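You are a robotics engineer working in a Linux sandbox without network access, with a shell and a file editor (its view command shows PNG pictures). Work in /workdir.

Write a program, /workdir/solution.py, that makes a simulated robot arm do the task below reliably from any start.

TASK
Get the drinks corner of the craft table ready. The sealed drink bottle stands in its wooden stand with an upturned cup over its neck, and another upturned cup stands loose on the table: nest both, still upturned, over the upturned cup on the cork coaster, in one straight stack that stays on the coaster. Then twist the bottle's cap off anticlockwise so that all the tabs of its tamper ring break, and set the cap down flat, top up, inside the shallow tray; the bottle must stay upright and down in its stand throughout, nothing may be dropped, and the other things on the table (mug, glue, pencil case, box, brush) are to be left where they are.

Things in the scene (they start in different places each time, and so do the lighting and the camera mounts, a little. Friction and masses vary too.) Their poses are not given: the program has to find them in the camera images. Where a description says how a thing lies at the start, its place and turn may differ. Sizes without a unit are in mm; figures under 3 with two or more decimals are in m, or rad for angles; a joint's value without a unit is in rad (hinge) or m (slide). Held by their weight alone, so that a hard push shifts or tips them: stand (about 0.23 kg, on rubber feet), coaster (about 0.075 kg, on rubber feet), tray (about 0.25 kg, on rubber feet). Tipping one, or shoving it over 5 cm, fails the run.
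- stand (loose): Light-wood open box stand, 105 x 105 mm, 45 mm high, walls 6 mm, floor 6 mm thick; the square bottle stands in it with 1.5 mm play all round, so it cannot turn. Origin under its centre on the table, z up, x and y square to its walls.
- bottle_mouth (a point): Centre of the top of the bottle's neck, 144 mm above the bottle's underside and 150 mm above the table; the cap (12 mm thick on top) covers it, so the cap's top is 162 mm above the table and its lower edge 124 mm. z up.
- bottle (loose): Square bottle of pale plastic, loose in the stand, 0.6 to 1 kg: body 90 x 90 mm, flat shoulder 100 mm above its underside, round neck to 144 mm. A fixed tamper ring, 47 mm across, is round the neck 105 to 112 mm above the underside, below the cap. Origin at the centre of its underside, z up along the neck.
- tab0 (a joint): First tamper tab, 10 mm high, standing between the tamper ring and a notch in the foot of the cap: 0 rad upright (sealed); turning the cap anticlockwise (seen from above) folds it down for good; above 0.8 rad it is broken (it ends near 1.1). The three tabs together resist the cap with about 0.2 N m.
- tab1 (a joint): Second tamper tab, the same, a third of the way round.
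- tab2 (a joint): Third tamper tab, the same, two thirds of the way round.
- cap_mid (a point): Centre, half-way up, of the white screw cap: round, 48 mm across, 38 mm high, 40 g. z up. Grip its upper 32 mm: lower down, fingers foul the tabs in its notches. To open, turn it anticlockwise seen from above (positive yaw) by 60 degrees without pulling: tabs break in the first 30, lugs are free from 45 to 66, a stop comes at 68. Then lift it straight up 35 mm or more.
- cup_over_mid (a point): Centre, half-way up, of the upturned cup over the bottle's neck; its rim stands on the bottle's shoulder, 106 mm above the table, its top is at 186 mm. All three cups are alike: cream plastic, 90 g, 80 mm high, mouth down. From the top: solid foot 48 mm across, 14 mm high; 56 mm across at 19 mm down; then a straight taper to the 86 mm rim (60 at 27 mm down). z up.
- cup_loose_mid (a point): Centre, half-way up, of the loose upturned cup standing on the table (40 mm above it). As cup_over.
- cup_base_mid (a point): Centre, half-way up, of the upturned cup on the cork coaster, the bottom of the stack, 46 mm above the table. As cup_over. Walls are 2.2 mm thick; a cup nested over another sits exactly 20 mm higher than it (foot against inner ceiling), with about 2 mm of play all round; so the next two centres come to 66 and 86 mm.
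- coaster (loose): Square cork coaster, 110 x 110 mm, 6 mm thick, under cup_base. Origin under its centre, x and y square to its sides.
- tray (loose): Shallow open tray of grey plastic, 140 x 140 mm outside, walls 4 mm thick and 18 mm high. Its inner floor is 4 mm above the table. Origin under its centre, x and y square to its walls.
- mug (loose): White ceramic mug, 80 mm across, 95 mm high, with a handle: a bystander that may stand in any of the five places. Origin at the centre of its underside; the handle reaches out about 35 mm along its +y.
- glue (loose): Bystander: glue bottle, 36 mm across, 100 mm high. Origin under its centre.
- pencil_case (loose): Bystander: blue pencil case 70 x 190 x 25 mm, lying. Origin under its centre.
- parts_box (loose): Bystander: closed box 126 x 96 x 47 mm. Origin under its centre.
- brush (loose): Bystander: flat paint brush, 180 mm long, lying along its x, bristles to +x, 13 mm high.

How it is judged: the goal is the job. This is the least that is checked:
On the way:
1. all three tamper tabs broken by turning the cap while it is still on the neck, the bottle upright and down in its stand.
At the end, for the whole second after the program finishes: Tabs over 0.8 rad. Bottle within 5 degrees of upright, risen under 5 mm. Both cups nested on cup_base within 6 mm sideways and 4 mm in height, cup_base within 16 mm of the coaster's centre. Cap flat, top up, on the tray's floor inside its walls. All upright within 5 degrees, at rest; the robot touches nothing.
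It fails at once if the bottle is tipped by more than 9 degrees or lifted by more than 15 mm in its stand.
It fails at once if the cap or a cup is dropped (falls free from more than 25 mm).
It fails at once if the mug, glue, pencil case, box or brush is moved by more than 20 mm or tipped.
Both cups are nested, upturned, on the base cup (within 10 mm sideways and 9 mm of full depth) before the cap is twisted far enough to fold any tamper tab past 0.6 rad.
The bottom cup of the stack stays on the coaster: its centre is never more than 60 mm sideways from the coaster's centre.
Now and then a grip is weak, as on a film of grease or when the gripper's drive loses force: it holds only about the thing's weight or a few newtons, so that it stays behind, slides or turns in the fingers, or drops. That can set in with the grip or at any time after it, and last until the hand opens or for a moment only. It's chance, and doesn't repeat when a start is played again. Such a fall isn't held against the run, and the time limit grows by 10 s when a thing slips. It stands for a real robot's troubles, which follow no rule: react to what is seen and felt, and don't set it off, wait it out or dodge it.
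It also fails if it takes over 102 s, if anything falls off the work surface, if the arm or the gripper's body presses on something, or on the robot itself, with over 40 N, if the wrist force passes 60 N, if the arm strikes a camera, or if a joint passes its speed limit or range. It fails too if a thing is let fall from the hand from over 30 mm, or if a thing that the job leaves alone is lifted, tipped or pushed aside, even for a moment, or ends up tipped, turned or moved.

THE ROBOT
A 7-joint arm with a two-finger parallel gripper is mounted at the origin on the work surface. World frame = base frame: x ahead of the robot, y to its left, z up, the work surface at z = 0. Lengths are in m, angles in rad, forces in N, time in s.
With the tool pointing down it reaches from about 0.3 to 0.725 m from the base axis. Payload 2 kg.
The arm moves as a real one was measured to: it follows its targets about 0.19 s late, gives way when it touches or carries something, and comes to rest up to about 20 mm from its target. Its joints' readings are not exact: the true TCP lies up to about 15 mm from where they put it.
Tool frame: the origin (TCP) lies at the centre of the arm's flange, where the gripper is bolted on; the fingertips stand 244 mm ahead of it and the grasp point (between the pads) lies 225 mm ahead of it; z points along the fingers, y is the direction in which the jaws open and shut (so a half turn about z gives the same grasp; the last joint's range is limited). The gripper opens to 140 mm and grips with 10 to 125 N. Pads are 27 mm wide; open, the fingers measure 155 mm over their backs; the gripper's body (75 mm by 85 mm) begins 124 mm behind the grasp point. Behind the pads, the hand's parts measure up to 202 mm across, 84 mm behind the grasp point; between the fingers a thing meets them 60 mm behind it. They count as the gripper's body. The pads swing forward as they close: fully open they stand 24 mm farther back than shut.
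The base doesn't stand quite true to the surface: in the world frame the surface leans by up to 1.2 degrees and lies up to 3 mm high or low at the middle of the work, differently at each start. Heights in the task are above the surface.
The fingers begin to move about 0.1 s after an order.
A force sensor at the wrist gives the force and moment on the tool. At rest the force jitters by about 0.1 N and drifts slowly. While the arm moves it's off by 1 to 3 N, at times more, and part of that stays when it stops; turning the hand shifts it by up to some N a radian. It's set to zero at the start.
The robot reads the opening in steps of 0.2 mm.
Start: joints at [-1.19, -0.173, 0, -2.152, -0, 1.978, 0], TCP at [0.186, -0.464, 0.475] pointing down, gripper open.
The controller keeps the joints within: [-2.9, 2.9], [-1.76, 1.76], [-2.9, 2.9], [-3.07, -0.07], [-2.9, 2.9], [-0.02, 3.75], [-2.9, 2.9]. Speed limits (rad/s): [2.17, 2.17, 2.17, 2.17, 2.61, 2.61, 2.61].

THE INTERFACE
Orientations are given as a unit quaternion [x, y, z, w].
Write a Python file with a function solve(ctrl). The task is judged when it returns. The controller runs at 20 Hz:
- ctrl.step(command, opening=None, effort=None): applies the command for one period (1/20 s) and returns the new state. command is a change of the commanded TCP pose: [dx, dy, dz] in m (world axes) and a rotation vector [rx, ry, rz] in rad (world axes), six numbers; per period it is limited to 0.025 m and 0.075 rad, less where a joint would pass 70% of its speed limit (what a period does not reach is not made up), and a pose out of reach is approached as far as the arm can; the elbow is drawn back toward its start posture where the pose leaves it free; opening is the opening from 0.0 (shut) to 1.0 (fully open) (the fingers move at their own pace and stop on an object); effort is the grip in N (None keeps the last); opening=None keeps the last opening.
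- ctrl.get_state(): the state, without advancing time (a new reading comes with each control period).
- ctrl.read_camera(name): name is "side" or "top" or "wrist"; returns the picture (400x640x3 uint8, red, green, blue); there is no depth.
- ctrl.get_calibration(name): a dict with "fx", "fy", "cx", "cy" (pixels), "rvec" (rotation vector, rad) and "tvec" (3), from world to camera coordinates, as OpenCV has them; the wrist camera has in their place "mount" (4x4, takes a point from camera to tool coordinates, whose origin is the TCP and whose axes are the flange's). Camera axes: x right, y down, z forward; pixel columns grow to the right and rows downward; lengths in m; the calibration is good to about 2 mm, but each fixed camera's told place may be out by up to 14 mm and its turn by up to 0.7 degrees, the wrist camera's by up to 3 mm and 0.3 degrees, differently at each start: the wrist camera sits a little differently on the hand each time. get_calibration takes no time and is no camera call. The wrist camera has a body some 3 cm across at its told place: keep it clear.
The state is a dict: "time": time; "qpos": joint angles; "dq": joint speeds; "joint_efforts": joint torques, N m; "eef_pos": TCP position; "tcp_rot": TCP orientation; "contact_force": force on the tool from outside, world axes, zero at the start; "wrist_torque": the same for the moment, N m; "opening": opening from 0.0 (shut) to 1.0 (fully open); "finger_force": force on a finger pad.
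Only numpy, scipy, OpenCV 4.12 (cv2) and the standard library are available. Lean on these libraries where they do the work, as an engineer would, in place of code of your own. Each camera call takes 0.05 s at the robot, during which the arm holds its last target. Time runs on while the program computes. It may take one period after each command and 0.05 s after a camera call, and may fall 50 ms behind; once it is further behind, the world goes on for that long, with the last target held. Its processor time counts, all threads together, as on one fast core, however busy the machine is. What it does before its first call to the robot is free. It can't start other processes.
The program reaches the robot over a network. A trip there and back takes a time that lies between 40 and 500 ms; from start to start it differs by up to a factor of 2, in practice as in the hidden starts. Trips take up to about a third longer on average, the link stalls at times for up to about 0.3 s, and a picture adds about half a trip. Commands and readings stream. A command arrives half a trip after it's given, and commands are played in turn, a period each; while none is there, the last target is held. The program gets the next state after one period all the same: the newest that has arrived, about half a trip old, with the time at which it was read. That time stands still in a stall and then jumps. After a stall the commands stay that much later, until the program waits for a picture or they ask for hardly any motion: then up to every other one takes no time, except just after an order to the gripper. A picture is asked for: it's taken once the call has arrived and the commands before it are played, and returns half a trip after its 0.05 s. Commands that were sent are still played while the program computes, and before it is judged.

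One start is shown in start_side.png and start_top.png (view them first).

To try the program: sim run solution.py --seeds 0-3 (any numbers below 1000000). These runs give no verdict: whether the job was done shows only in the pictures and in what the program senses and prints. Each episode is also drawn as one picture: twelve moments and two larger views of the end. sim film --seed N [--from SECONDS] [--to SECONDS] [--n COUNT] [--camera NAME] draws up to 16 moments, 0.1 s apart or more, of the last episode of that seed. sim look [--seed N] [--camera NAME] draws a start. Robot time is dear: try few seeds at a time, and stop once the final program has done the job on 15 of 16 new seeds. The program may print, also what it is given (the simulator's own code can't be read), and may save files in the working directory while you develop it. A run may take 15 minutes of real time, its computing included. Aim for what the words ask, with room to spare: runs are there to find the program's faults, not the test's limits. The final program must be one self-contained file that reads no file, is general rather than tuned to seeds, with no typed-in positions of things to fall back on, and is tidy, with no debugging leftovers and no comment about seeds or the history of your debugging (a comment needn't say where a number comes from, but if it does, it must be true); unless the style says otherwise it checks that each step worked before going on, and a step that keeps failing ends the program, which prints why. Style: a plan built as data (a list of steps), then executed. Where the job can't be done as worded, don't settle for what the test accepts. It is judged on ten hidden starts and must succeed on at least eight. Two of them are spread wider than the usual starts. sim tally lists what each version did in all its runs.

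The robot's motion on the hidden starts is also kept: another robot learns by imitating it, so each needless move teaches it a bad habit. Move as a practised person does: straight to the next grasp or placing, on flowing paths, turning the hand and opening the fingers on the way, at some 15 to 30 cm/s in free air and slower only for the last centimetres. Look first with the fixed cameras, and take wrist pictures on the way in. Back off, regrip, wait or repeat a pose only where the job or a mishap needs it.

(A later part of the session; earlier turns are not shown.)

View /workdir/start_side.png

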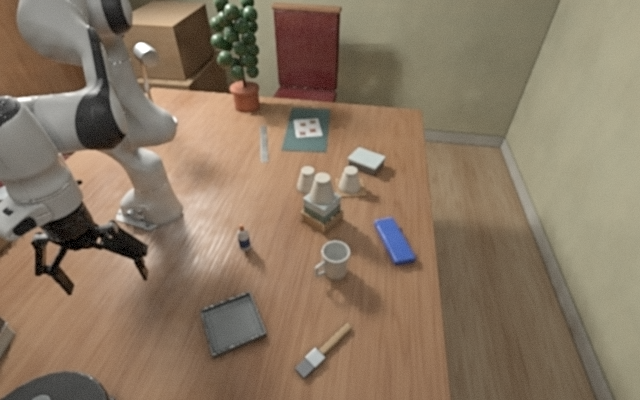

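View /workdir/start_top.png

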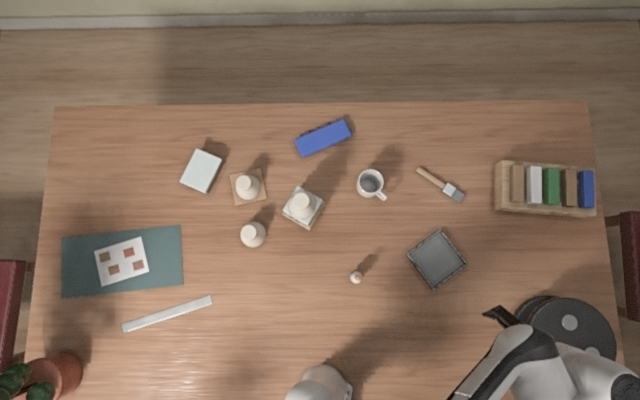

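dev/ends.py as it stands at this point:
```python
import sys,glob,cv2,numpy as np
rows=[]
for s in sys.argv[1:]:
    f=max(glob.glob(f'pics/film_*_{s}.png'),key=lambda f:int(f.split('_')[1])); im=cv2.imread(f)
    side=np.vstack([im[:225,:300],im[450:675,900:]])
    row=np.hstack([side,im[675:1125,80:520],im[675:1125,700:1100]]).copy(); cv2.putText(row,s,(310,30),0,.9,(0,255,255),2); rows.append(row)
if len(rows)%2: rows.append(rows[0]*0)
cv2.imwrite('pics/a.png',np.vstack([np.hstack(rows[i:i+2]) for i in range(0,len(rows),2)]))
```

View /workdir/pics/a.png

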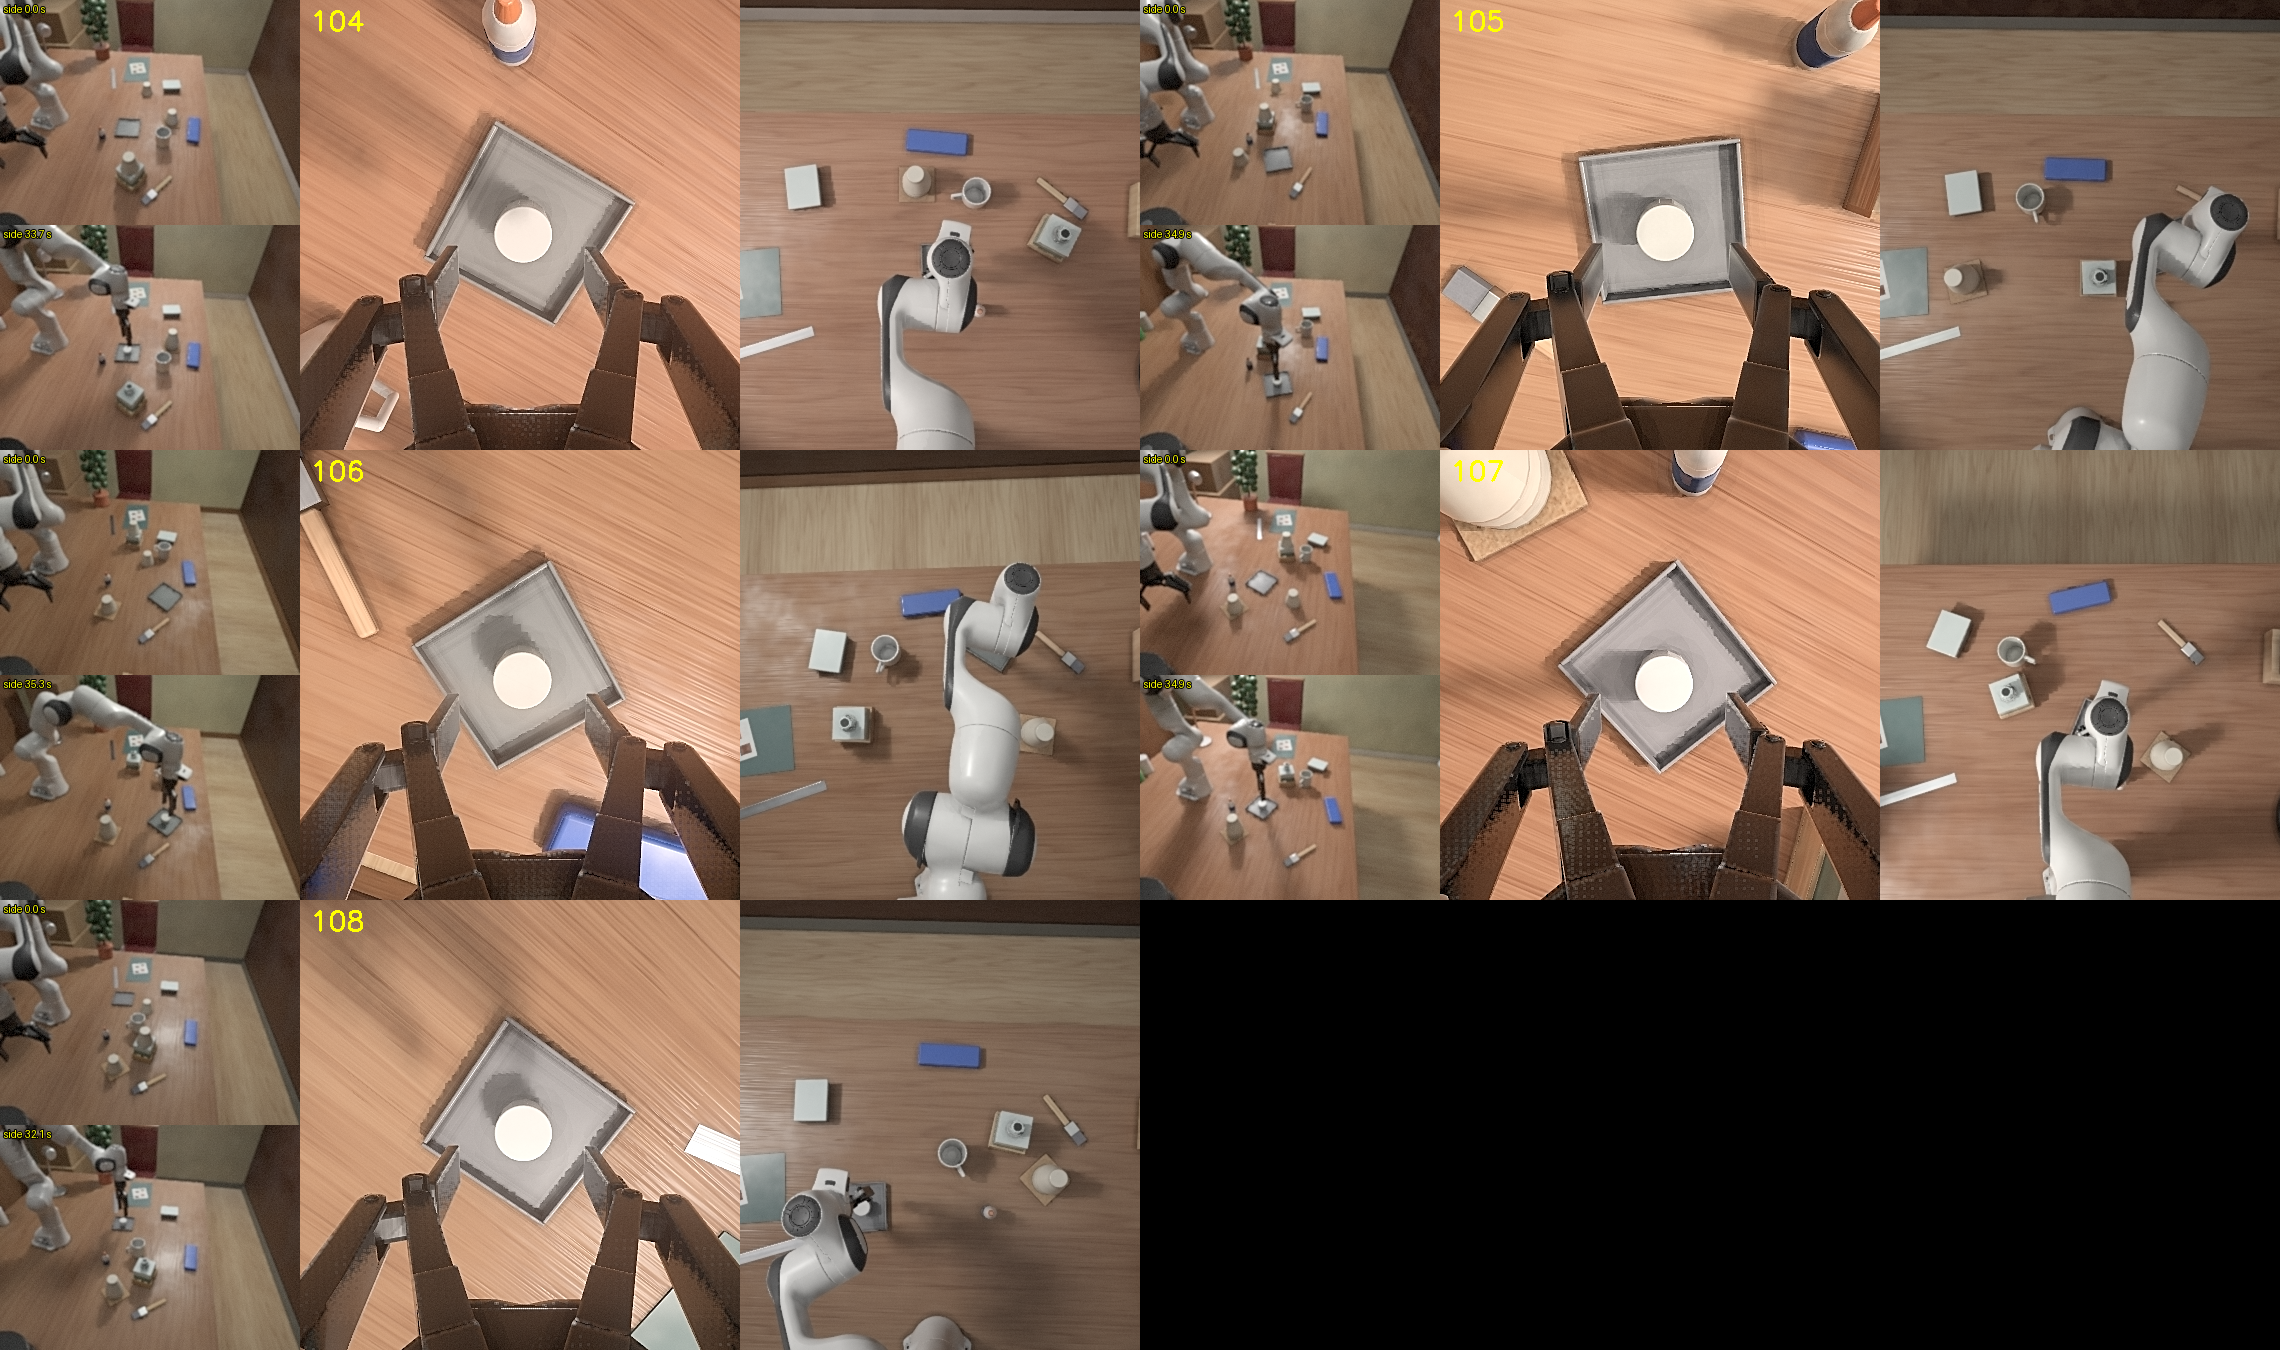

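```bash
cd /workdir && md5sum solution.py && sim run solution.py --seeds 200-205 && python3 dev/ends.py 200 201 202 203 204 205
```

View /workdir/pics/a.png

```text
d962d9ef67db722e16ab6b3808083f6b  solution.py
seed 200: ran (29.76 s, 0.24 s of it while the program computed)
  peaks (forces smoothed over 0.04 s; joint_speed as a share of its limit): {'wrist_N': 11.98, 'joint_speed': 0.36}
  printed:
    Done after 28.3 s.
seed 201: ran (34.28 s, 0.28 s of it while the program computed)
  peaks (forces smoothed over 0.04 s; joint_speed as a share of its limit): {'wrist_N': 9.75, 'joint_speed': 0.38}
  printed:
    Done after 32.9 s.
seed 202: ran (31.37 s, 0.33 s of it while the program computed)
  peaks (forces smoothed over 0.04 s; joint_speed as a share of its limit): {'wrist_N': 8.7, 'joint_speed': 0.36}
  printed:
    Done after 29.9 s.
seed 203: ran (35.58 s, 0.27 s of it while the program computed)
  peaks (forces smoothed over 0.04 s; joint_speed as a share of its limit): {'wrist_N': 9.15, 'joint_speed': 0.35}
  printed:
    16.1 s, nest the bottle's cup: the grip went weak for a moment.
    Done after 34.2 s.
seed 204: ran (35.33 s, 0.21 s of it while the program computed)
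  peaks (forces smoothed over 0.04 s; joint_speed as a share of its limit): {'wrist_N': 9.44, 'joint_speed': 0.36}
  printed:
    Done after 33.9 s.
seed 205: ran (34.56 s, 0.18 s of it while the program computed)
  peaks (forces smoothed over 0.04 s; joint_speed as a share of its limit): {'wrist_N': 10.18, 'joint_speed': 0.36}
  printed:
    16.7 s, nest the bottle's cup: the grip went weak for a moment.
    Done after 33.1 s.
seed 200 drawn, picture: /workdir/pics/film_76_200.png
seed 201 drawn, picture: /workdir/pics/film_76_201.png
seed 202 drawn, picture: /workdir/pics/film_76_202.png
seed 203 drawn, picture: /workdir/pics/film_76_203.png
seed 204 drawn, picture: /workdir/pics/film_76_204.png
seed 205 drawn, picture: /workdir/pics/film_76_205.png
6 run
```

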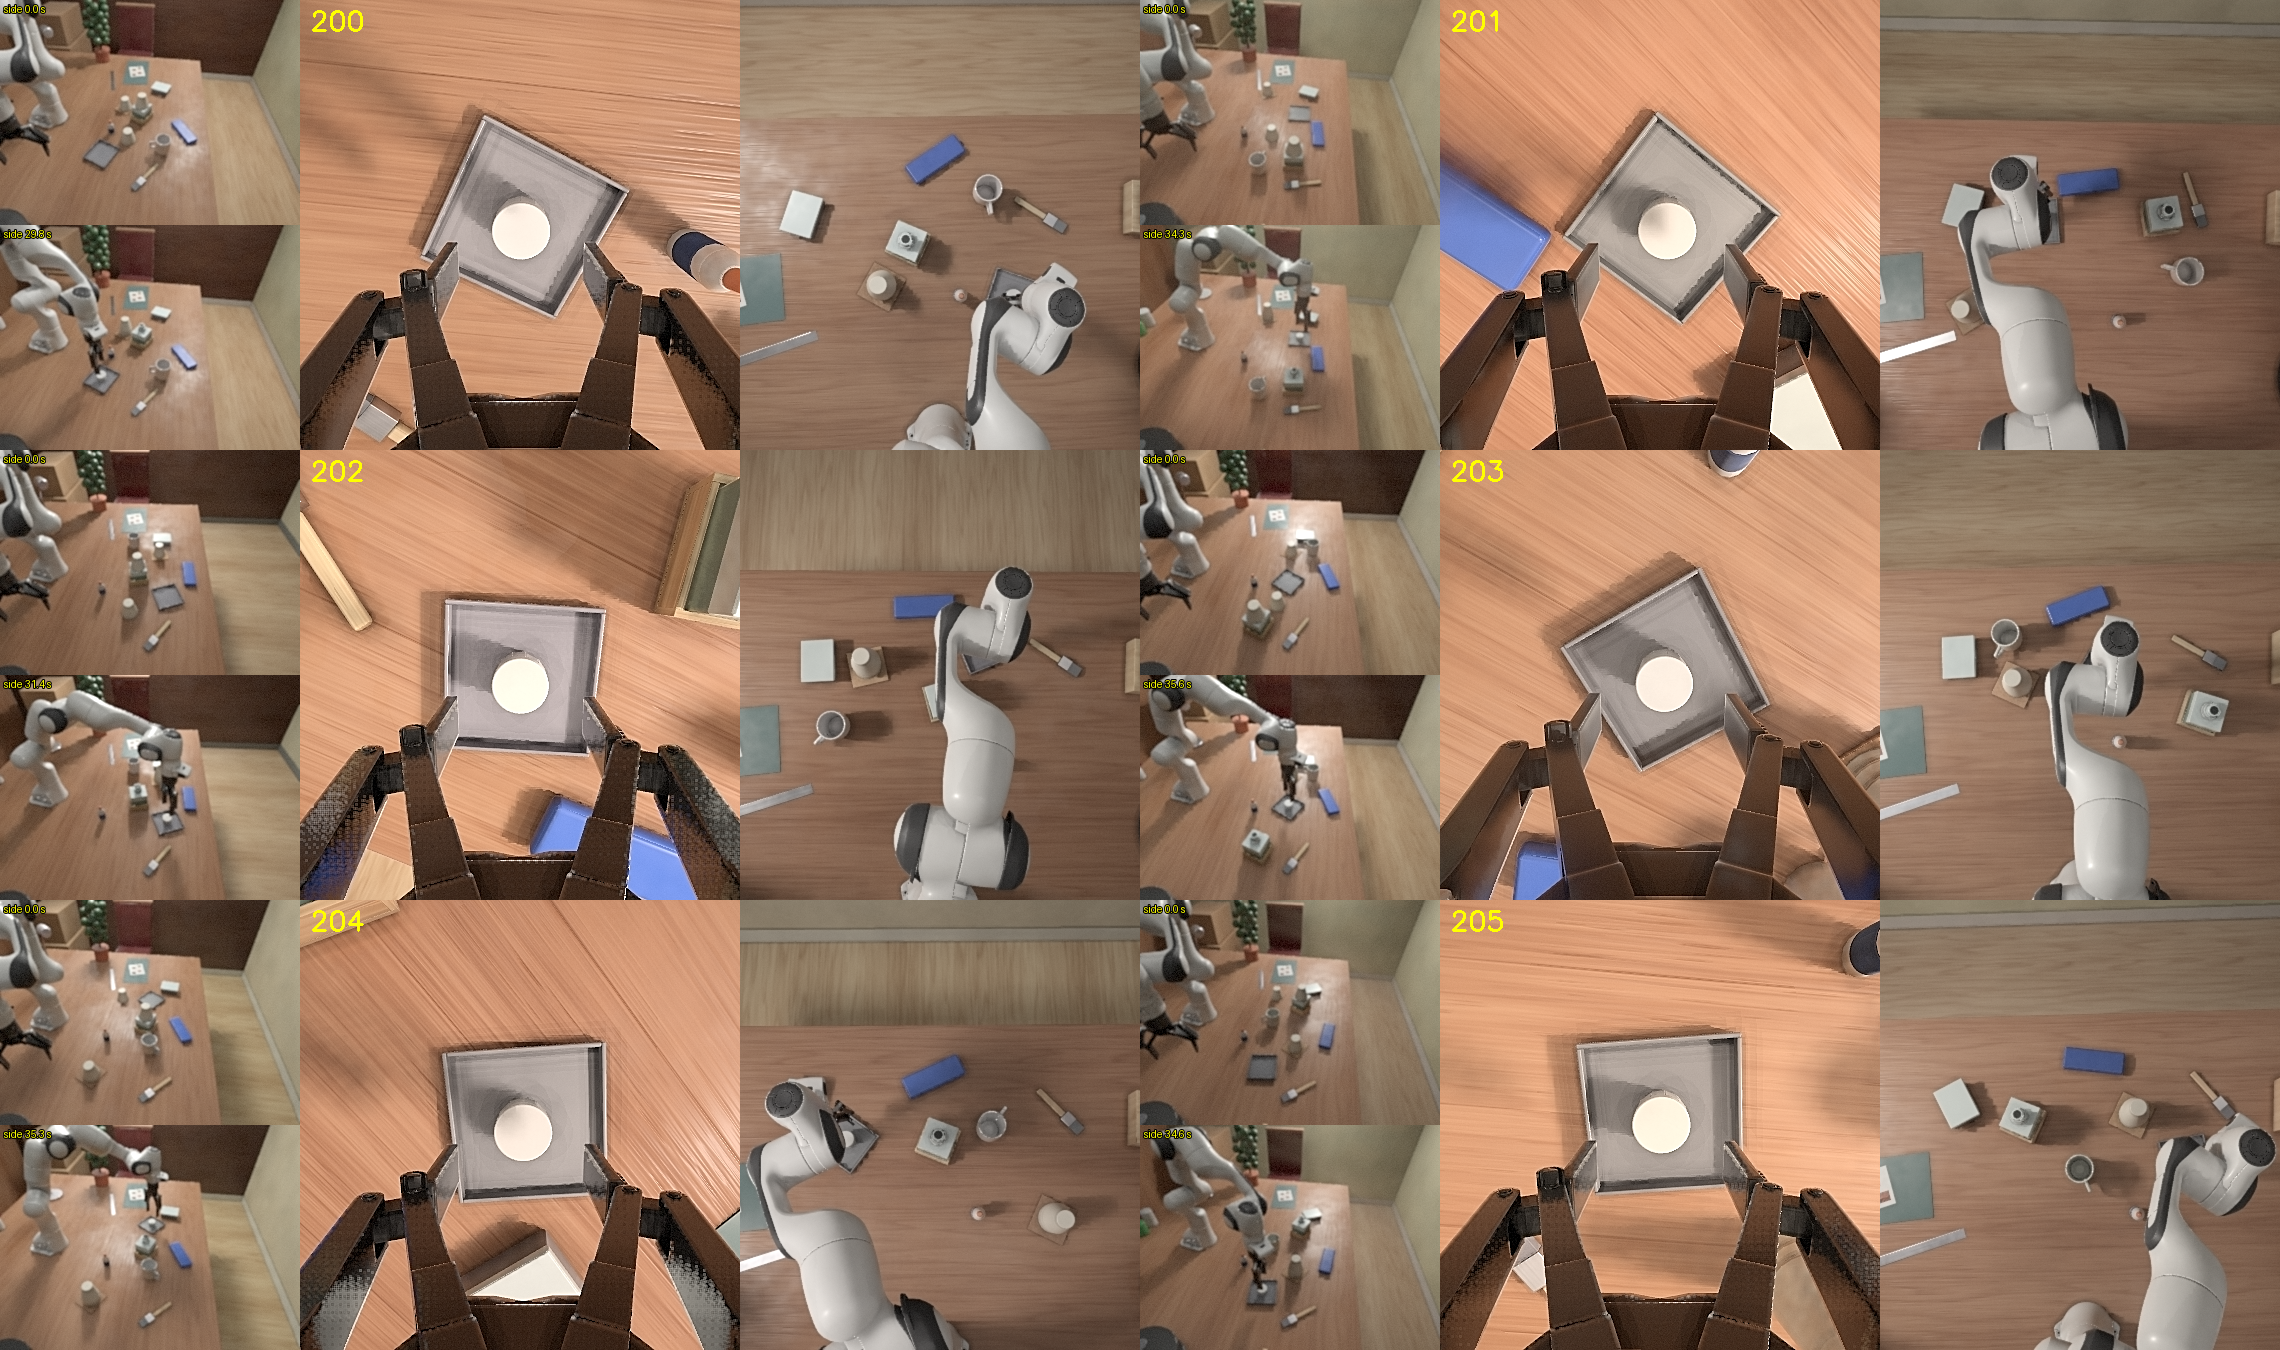

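```bash
cd /workdir && sim run solution.py --seeds 206-211 && python3 dev/ends.py 206 207 208 209 210 211
```

View /workdir/pics/a.png

```text
seed 206: ran (29.69 s, 0.23 s of it while the program computed)
  peaks (forces smoothed over 0.04 s; joint_speed as a share of its limit): {'wrist_N': 11.61, 'joint_speed': 0.35}
  printed:
    Done after 28.3 s.
seed 207: ran (29.87 s, 0.28 s of it while the program computed)
  peaks (forces smoothed over 0.04 s; joint_speed as a share of its limit): {'wrist_N': 12.16, 'joint_speed': 0.44}
  printed:
    Done after 28.4 s.
seed 208: ran (36.6 s, 0.28 s of it while the program computed)
  peaks (forces smoothed over 0.04 s; joint_speed as a share of its limit): {'wrist_N': 9.33, 'joint_speed': 0.35}
  printed:
    Done after 35.1 s.
seed 209: ran (31.59 s, 0.17 s of it while the program computed)
  peaks (forces smoothed over 0.04 s; joint_speed as a share of its limit): {'wrist_N': 7.84, 'joint_speed': 0.36}
  printed:
    21.3 s, twist the cap off: the fingers slipped on the cap.
    22.3 s, twist the cap off: the fingers slipped on the cap.
    Done after 30.2 s.
seed 210: ran (31.97 s, 0.2 s of it while the program computed)
  peaks (forces smoothed over 0.04 s; joint_speed as a share of its limit): {'wrist_N': 7.26, 'joint_speed': 0.48}
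  printed:
    25.2 s, set the cap in the tray: the grip went weak for a moment.
    Done after 30.4 s.
seed 211: ran (34.07 s, 0.23 s of it while the program computed)
  peaks (forces smoothed over 0.04 s; joint_speed as a share of its limit): {'wrist_N': 11.06, 'joint_speed': 0.56}
  printed:
    6.2 s, nest the loose cup: it slipped out of the fingers.
    Done after 32.6 s.
seed 206 drawn, picture: /workdir/pics/film_82_206.png
seed 207 drawn, picture: /workdir/pics/film_82_207.png
seed 208 drawn, picture: /workdir/pics/film_82_208.png
seed 209 drawn, picture: /workdir/pics/film_82_209.png
seed 210 drawn, picture: /workdir/pics/film_82_210.png
seed 211 drawn, picture: /workdir/pics/film_82_211.png
6 run
```

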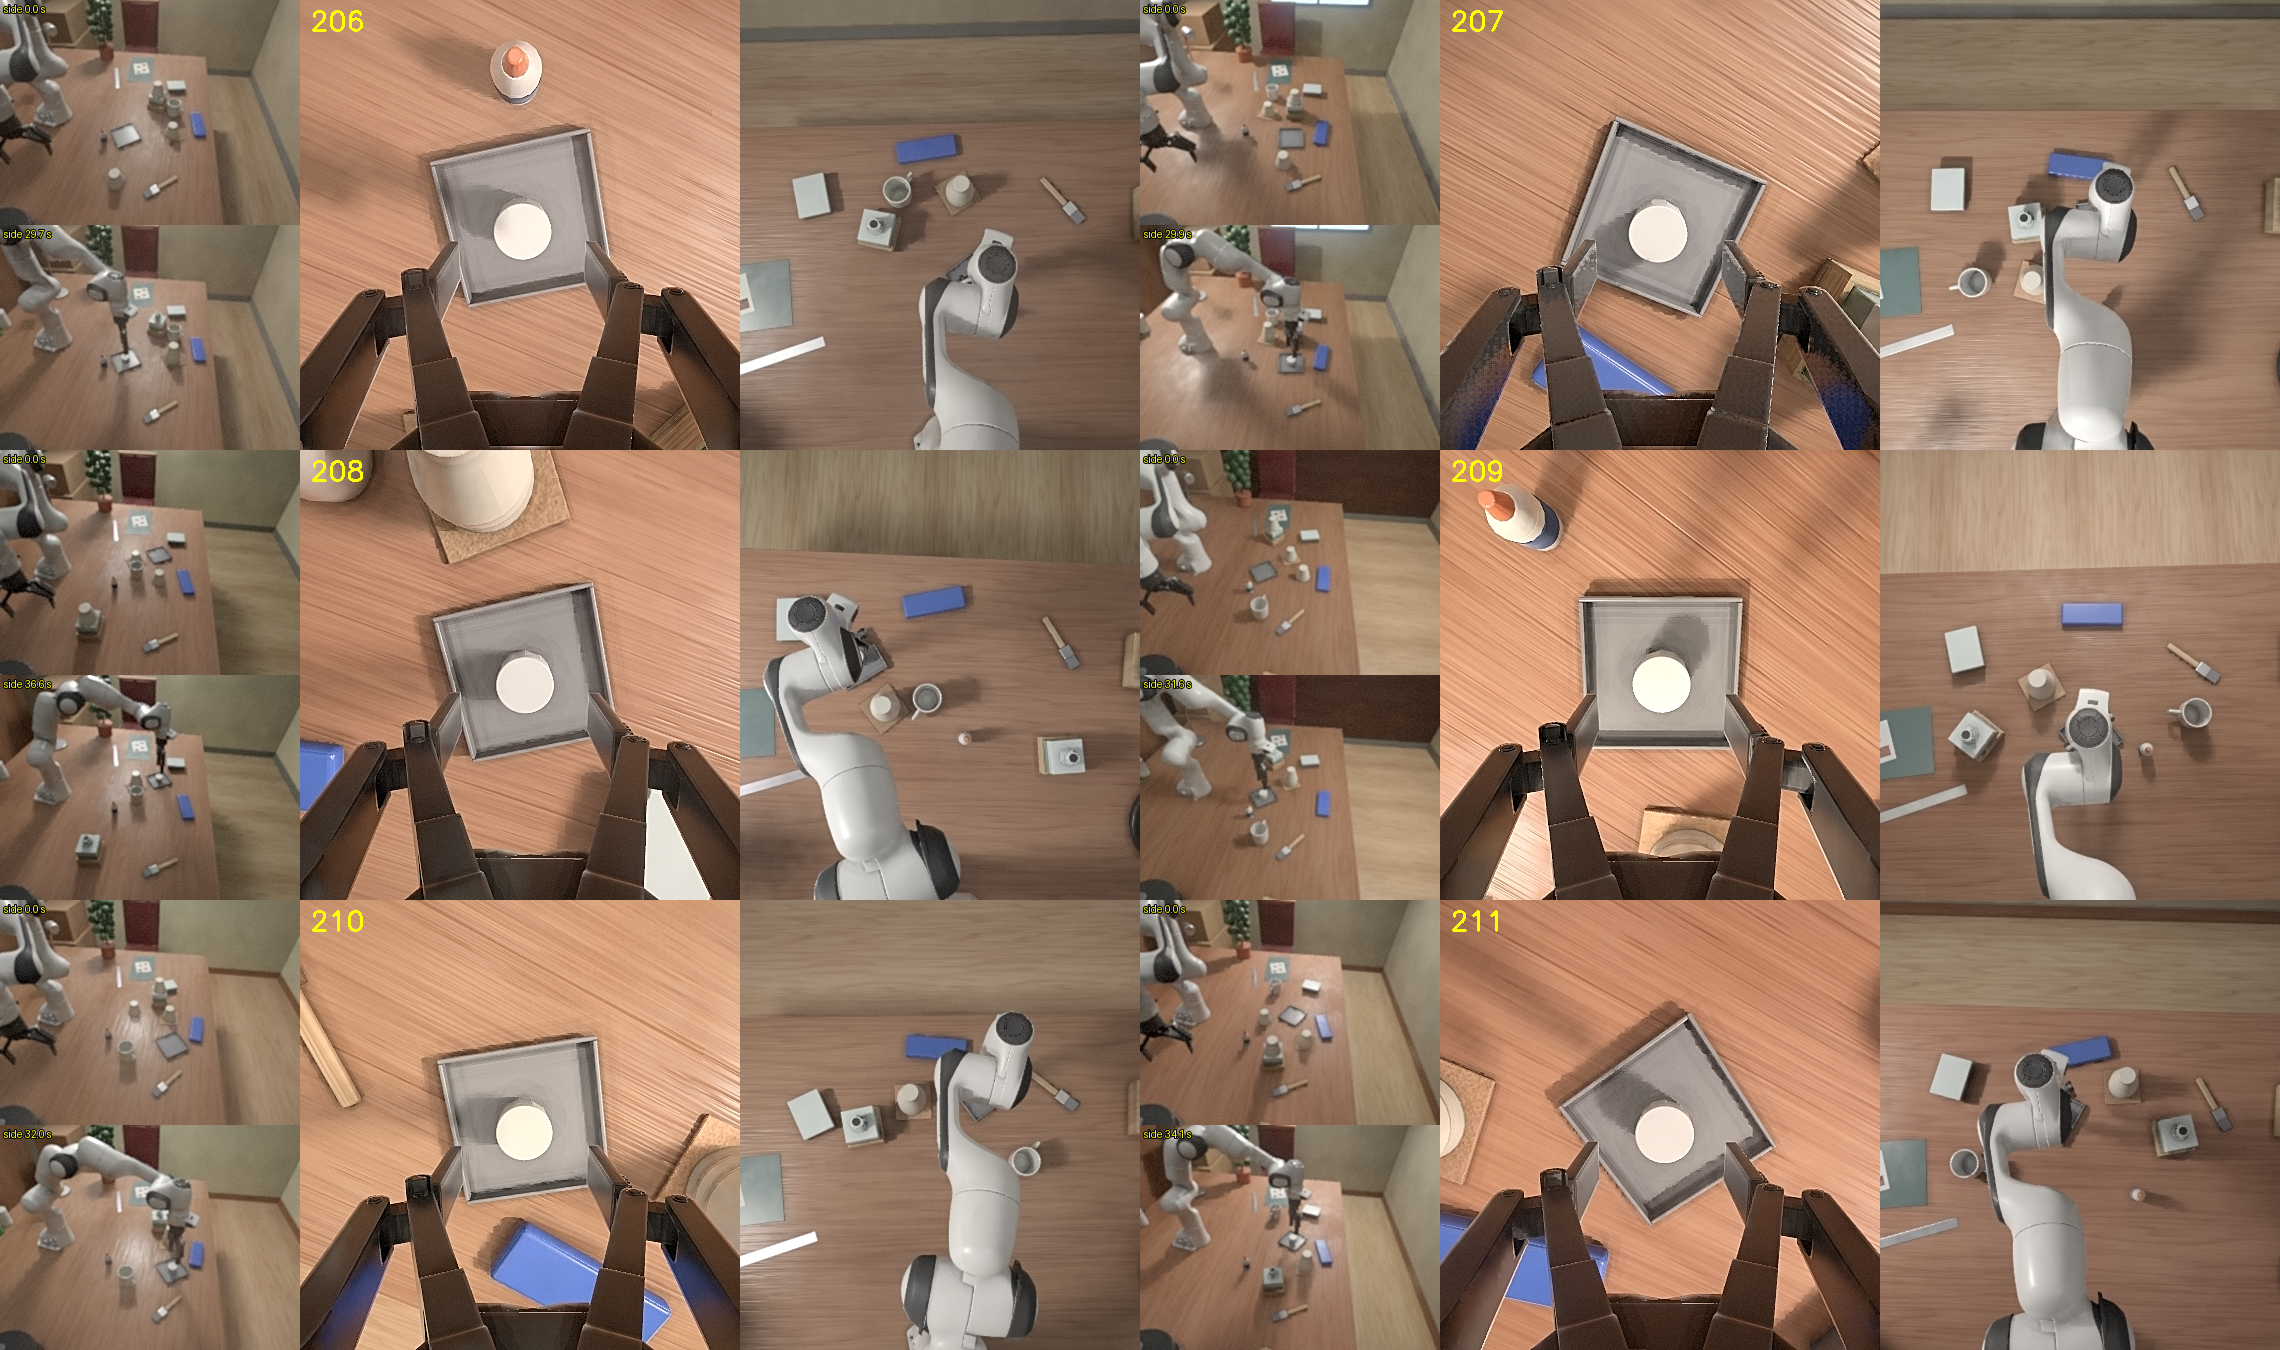

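```bash
cd /workdir && sim film --seed 211 --from 4.9 --to 7.9 --n 16 --camera wrist; sim run solution.py --seeds 212-215 && python3 dev/ends.py 212 213 214 215; ls pics/part_*211*
```

View /workdir/pics/a.png

```text
picture: /workdir/pics/part_2_211.png
seed 212: ran (30.99 s, 0.29 s of it while the program computed)
  peaks (forces smoothed over 0.04 s; joint_speed as a share of its limit): {'wrist_N': 10.57, 'joint_speed': 0.4}
  printed:
    Done after 29.6 s.
seed 213: ran (33.05 s, 0.23 s of it while the program computed)
  peaks (forces smoothed over 0.04 s; joint_speed as a share of its limit): {'wrist_N': 9.52, 'joint_speed': 0.35}
  printed:
    21.2 s, twist the cap off: the fingers slipped on the cap.
    22.3 s, twist the cap off: the fingers slipped on the cap.
    Done after 31.6 s.
seed 214: ran (33.05 s, 0.29 s of it while the program computed)
  peaks (forces smoothed over 0.04 s; joint_speed as a share of its limit): {'wrist_N': 9.58, 'joint_speed': 0.36}
  printed:
    26.1 s, twist the cap off: the grip went weak for a moment.
    Done after 31.6 s.
seed 215: ran (33.8 s, 0.28 s of it while the program computed)
  peaks (forces smoothed over 0.04 s; joint_speed as a share of its limit): {'wrist_N': 8.61, 'joint_speed': 0.51}
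  printed:
    Done after 32.2 s.
seed 212 drawn, picture: /workdir/pics/film_86_212.png
seed 213 drawn, picture: /workdir/pics/film_86_213.png
seed 214 drawn, picture: /workdir/pics/film_86_214.png
seed 215 drawn, picture: /workdir/pics/film_86_215.png
4 run
pics/part_2_211.png
```

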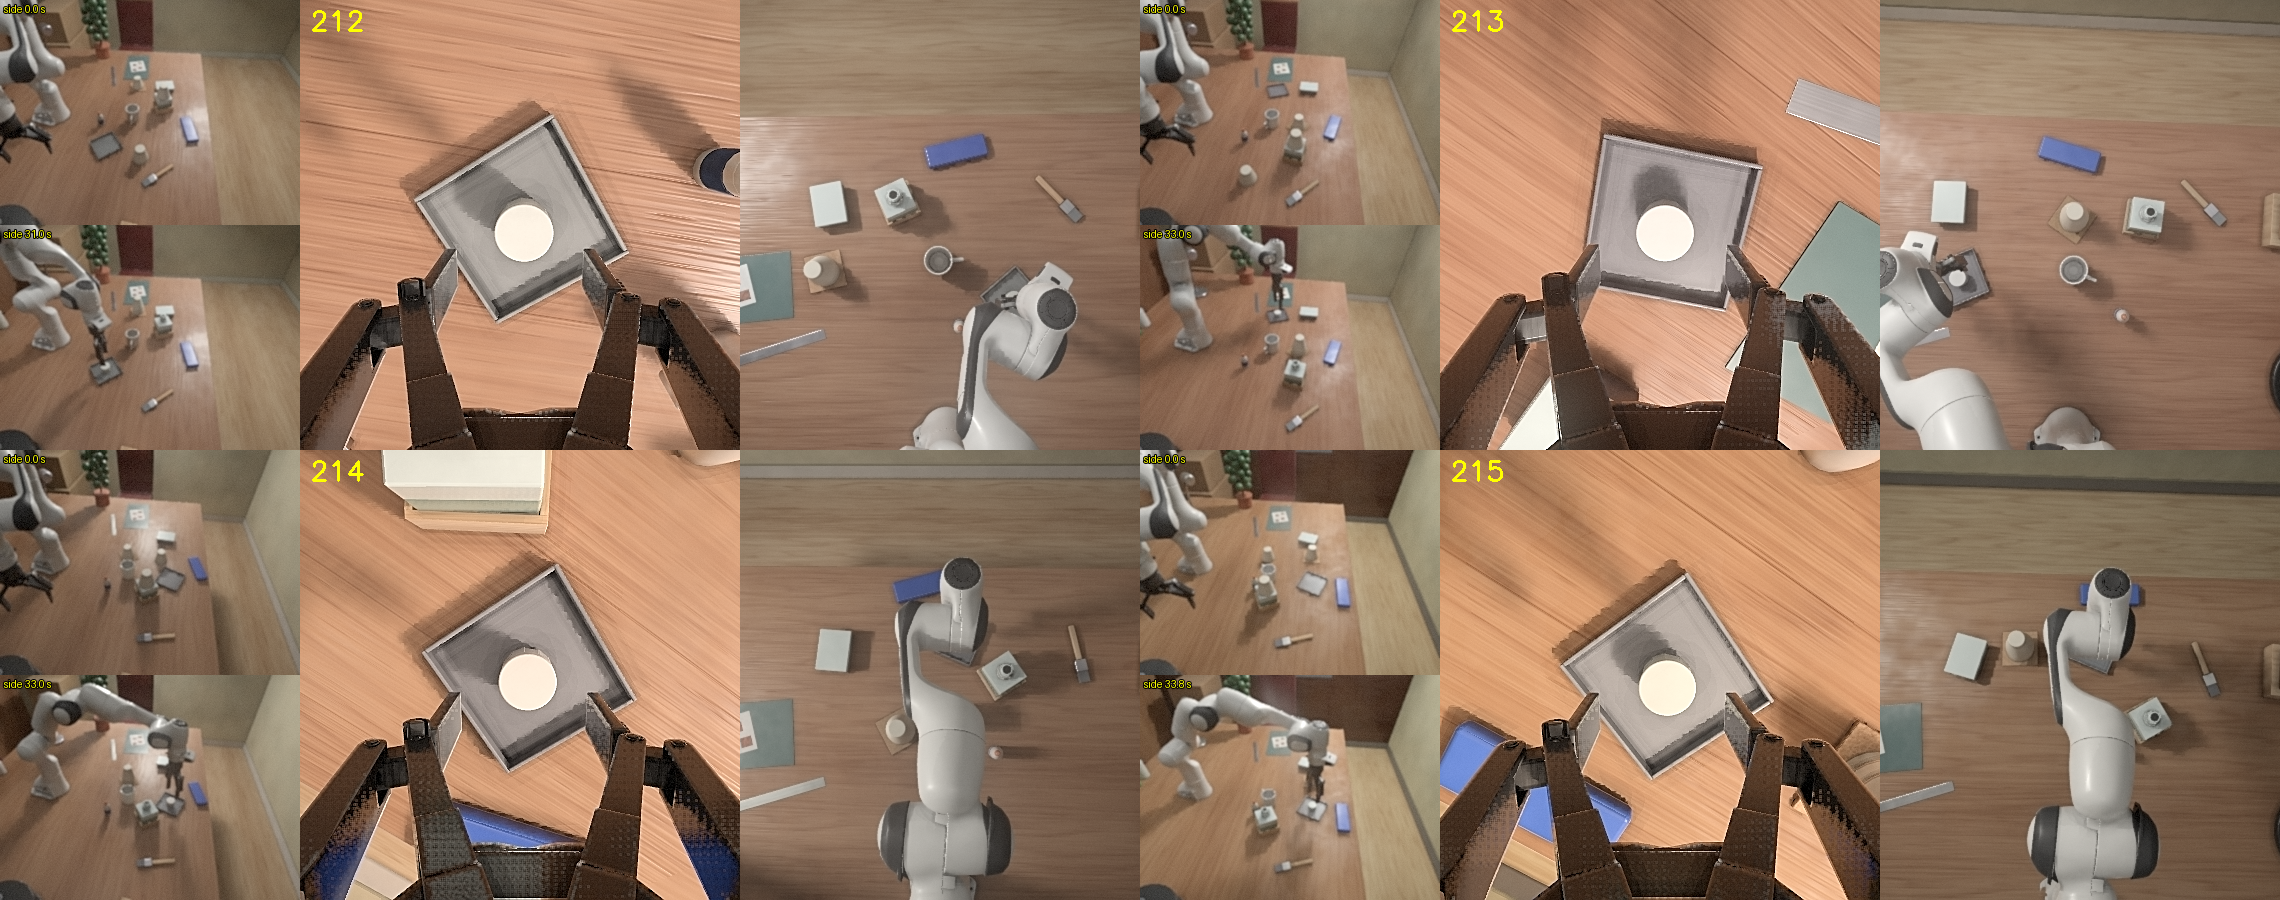

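View /workdir/pics/part_2_211.png

```bash
cd /workdir && sim tally | tail -60; md5sum solution.py; grep -n -E "open\(|import " solution.py
```

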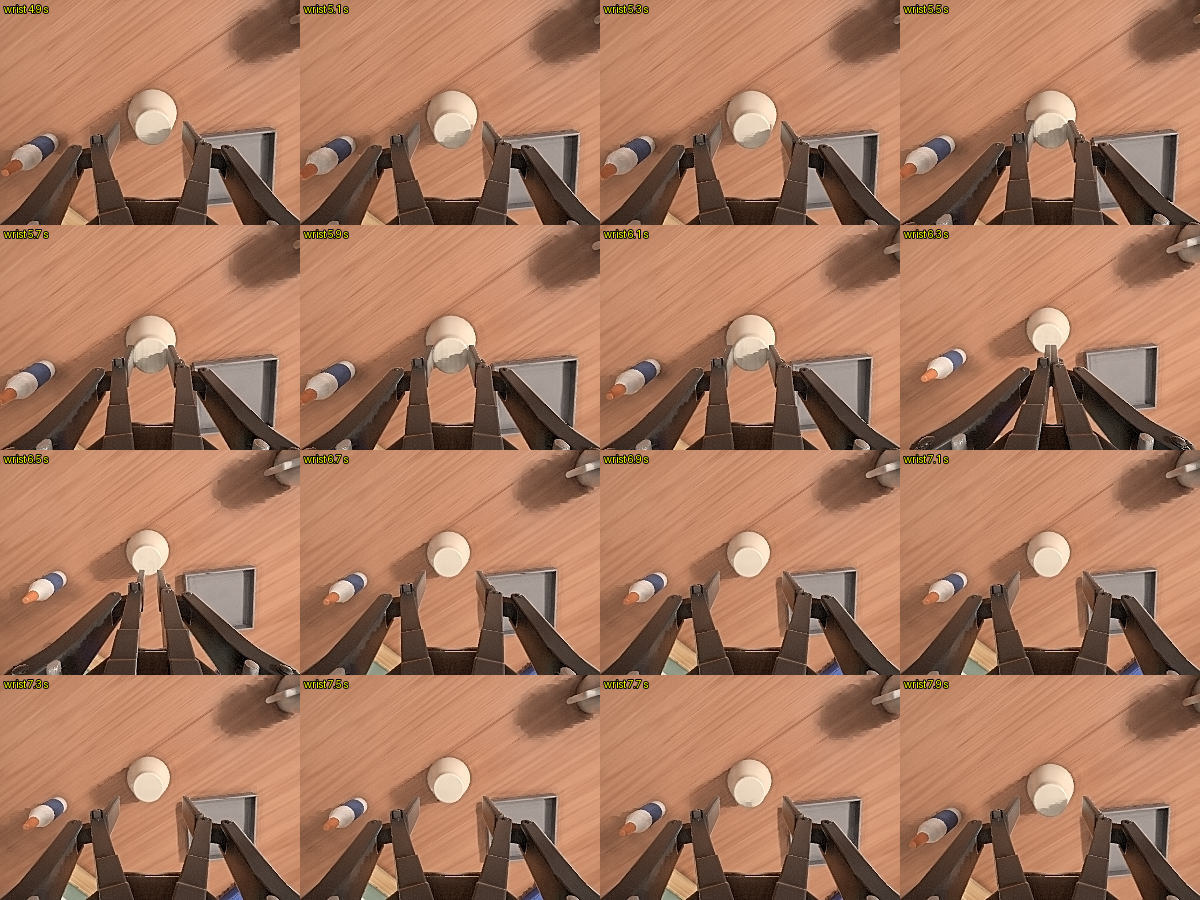

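```text
versions 1-8: 42 runs
version 9, dev/inj_run.py: 1 runs, on seeds 2; peak wrist force 9 N, highest fall 0 mm, largest shift of a thing to be left alone 0 mm
version 10, dev/inj_run.py: 1 runs, on seeds 5; peak wrist force 10 N, highest fall 0 mm, largest shift of a thing to be left alone 0 mm
version 11, dev/inj_run.py: 1 runs, on seeds 6; peak wrist force 8 N, highest fall 78 mm, largest shift of a thing to be left alone 0 mm
version 12, dev/inj_run.py: 1 runs, on seeds 8; peak wrist force 11 N, highest fall 45 mm, largest shift of a thing to be left alone 0 mm
version 13, dev/inj_run.py: 1 runs, on seeds 10; peak wrist force 7 N, highest fall 126 mm, largest shift of a thing to be left alone 0 mm
version 14, dev/dev.py: 6 runs, on seeds 20-25; peak wrist force 11 N, highest fall 0 mm, largest shift of a thing to be left alone 0 mm
version 15, dev/inj_run.py: 1 runs, on seeds 8; peak wrist force 11 N, highest fall 21 mm, largest shift of a thing to be left alone 0 mm
version 16, dev/inj_run.py: 1 runs, on seeds 8; peak wrist force 11 N, highest fall 45 mm, largest shift of a thing to be left alone 0 mm
version 17, solution.py: 10 runs, on seeds 100-109; peak wrist force 14 N, highest fall 0 mm, largest shift of a thing to be left alone 0 mm
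version 18, dev/dev.py: 1 runs, on seeds 109; peak wrist force 10 N, highest fall 0 mm, largest shift of a thing to be left alone 0 mm
version 19, dev/dev.py: 4 runs, on seeds 26-28,109; peak wrist force 13 N, highest fall 0 mm, largest shift of a thing to be left alone 0 mm
version 20, solution.py as it stands: 16 runs, on seeds 200-215; peak wrist force 12 N, highest fall 2 mm, largest shift of a thing to be left alone 0 mm
d962d9ef67db722e16ab6b3808083f6b  solution.py
7:from collections import Counter, deque
8:from dataclasses import dataclass, field
9:from typing import Callable
11:import cv2
12:import numpy as np
13:from scipy.spatial import ConvexHull
14:from scipy.spatial.transform import Rotation
```

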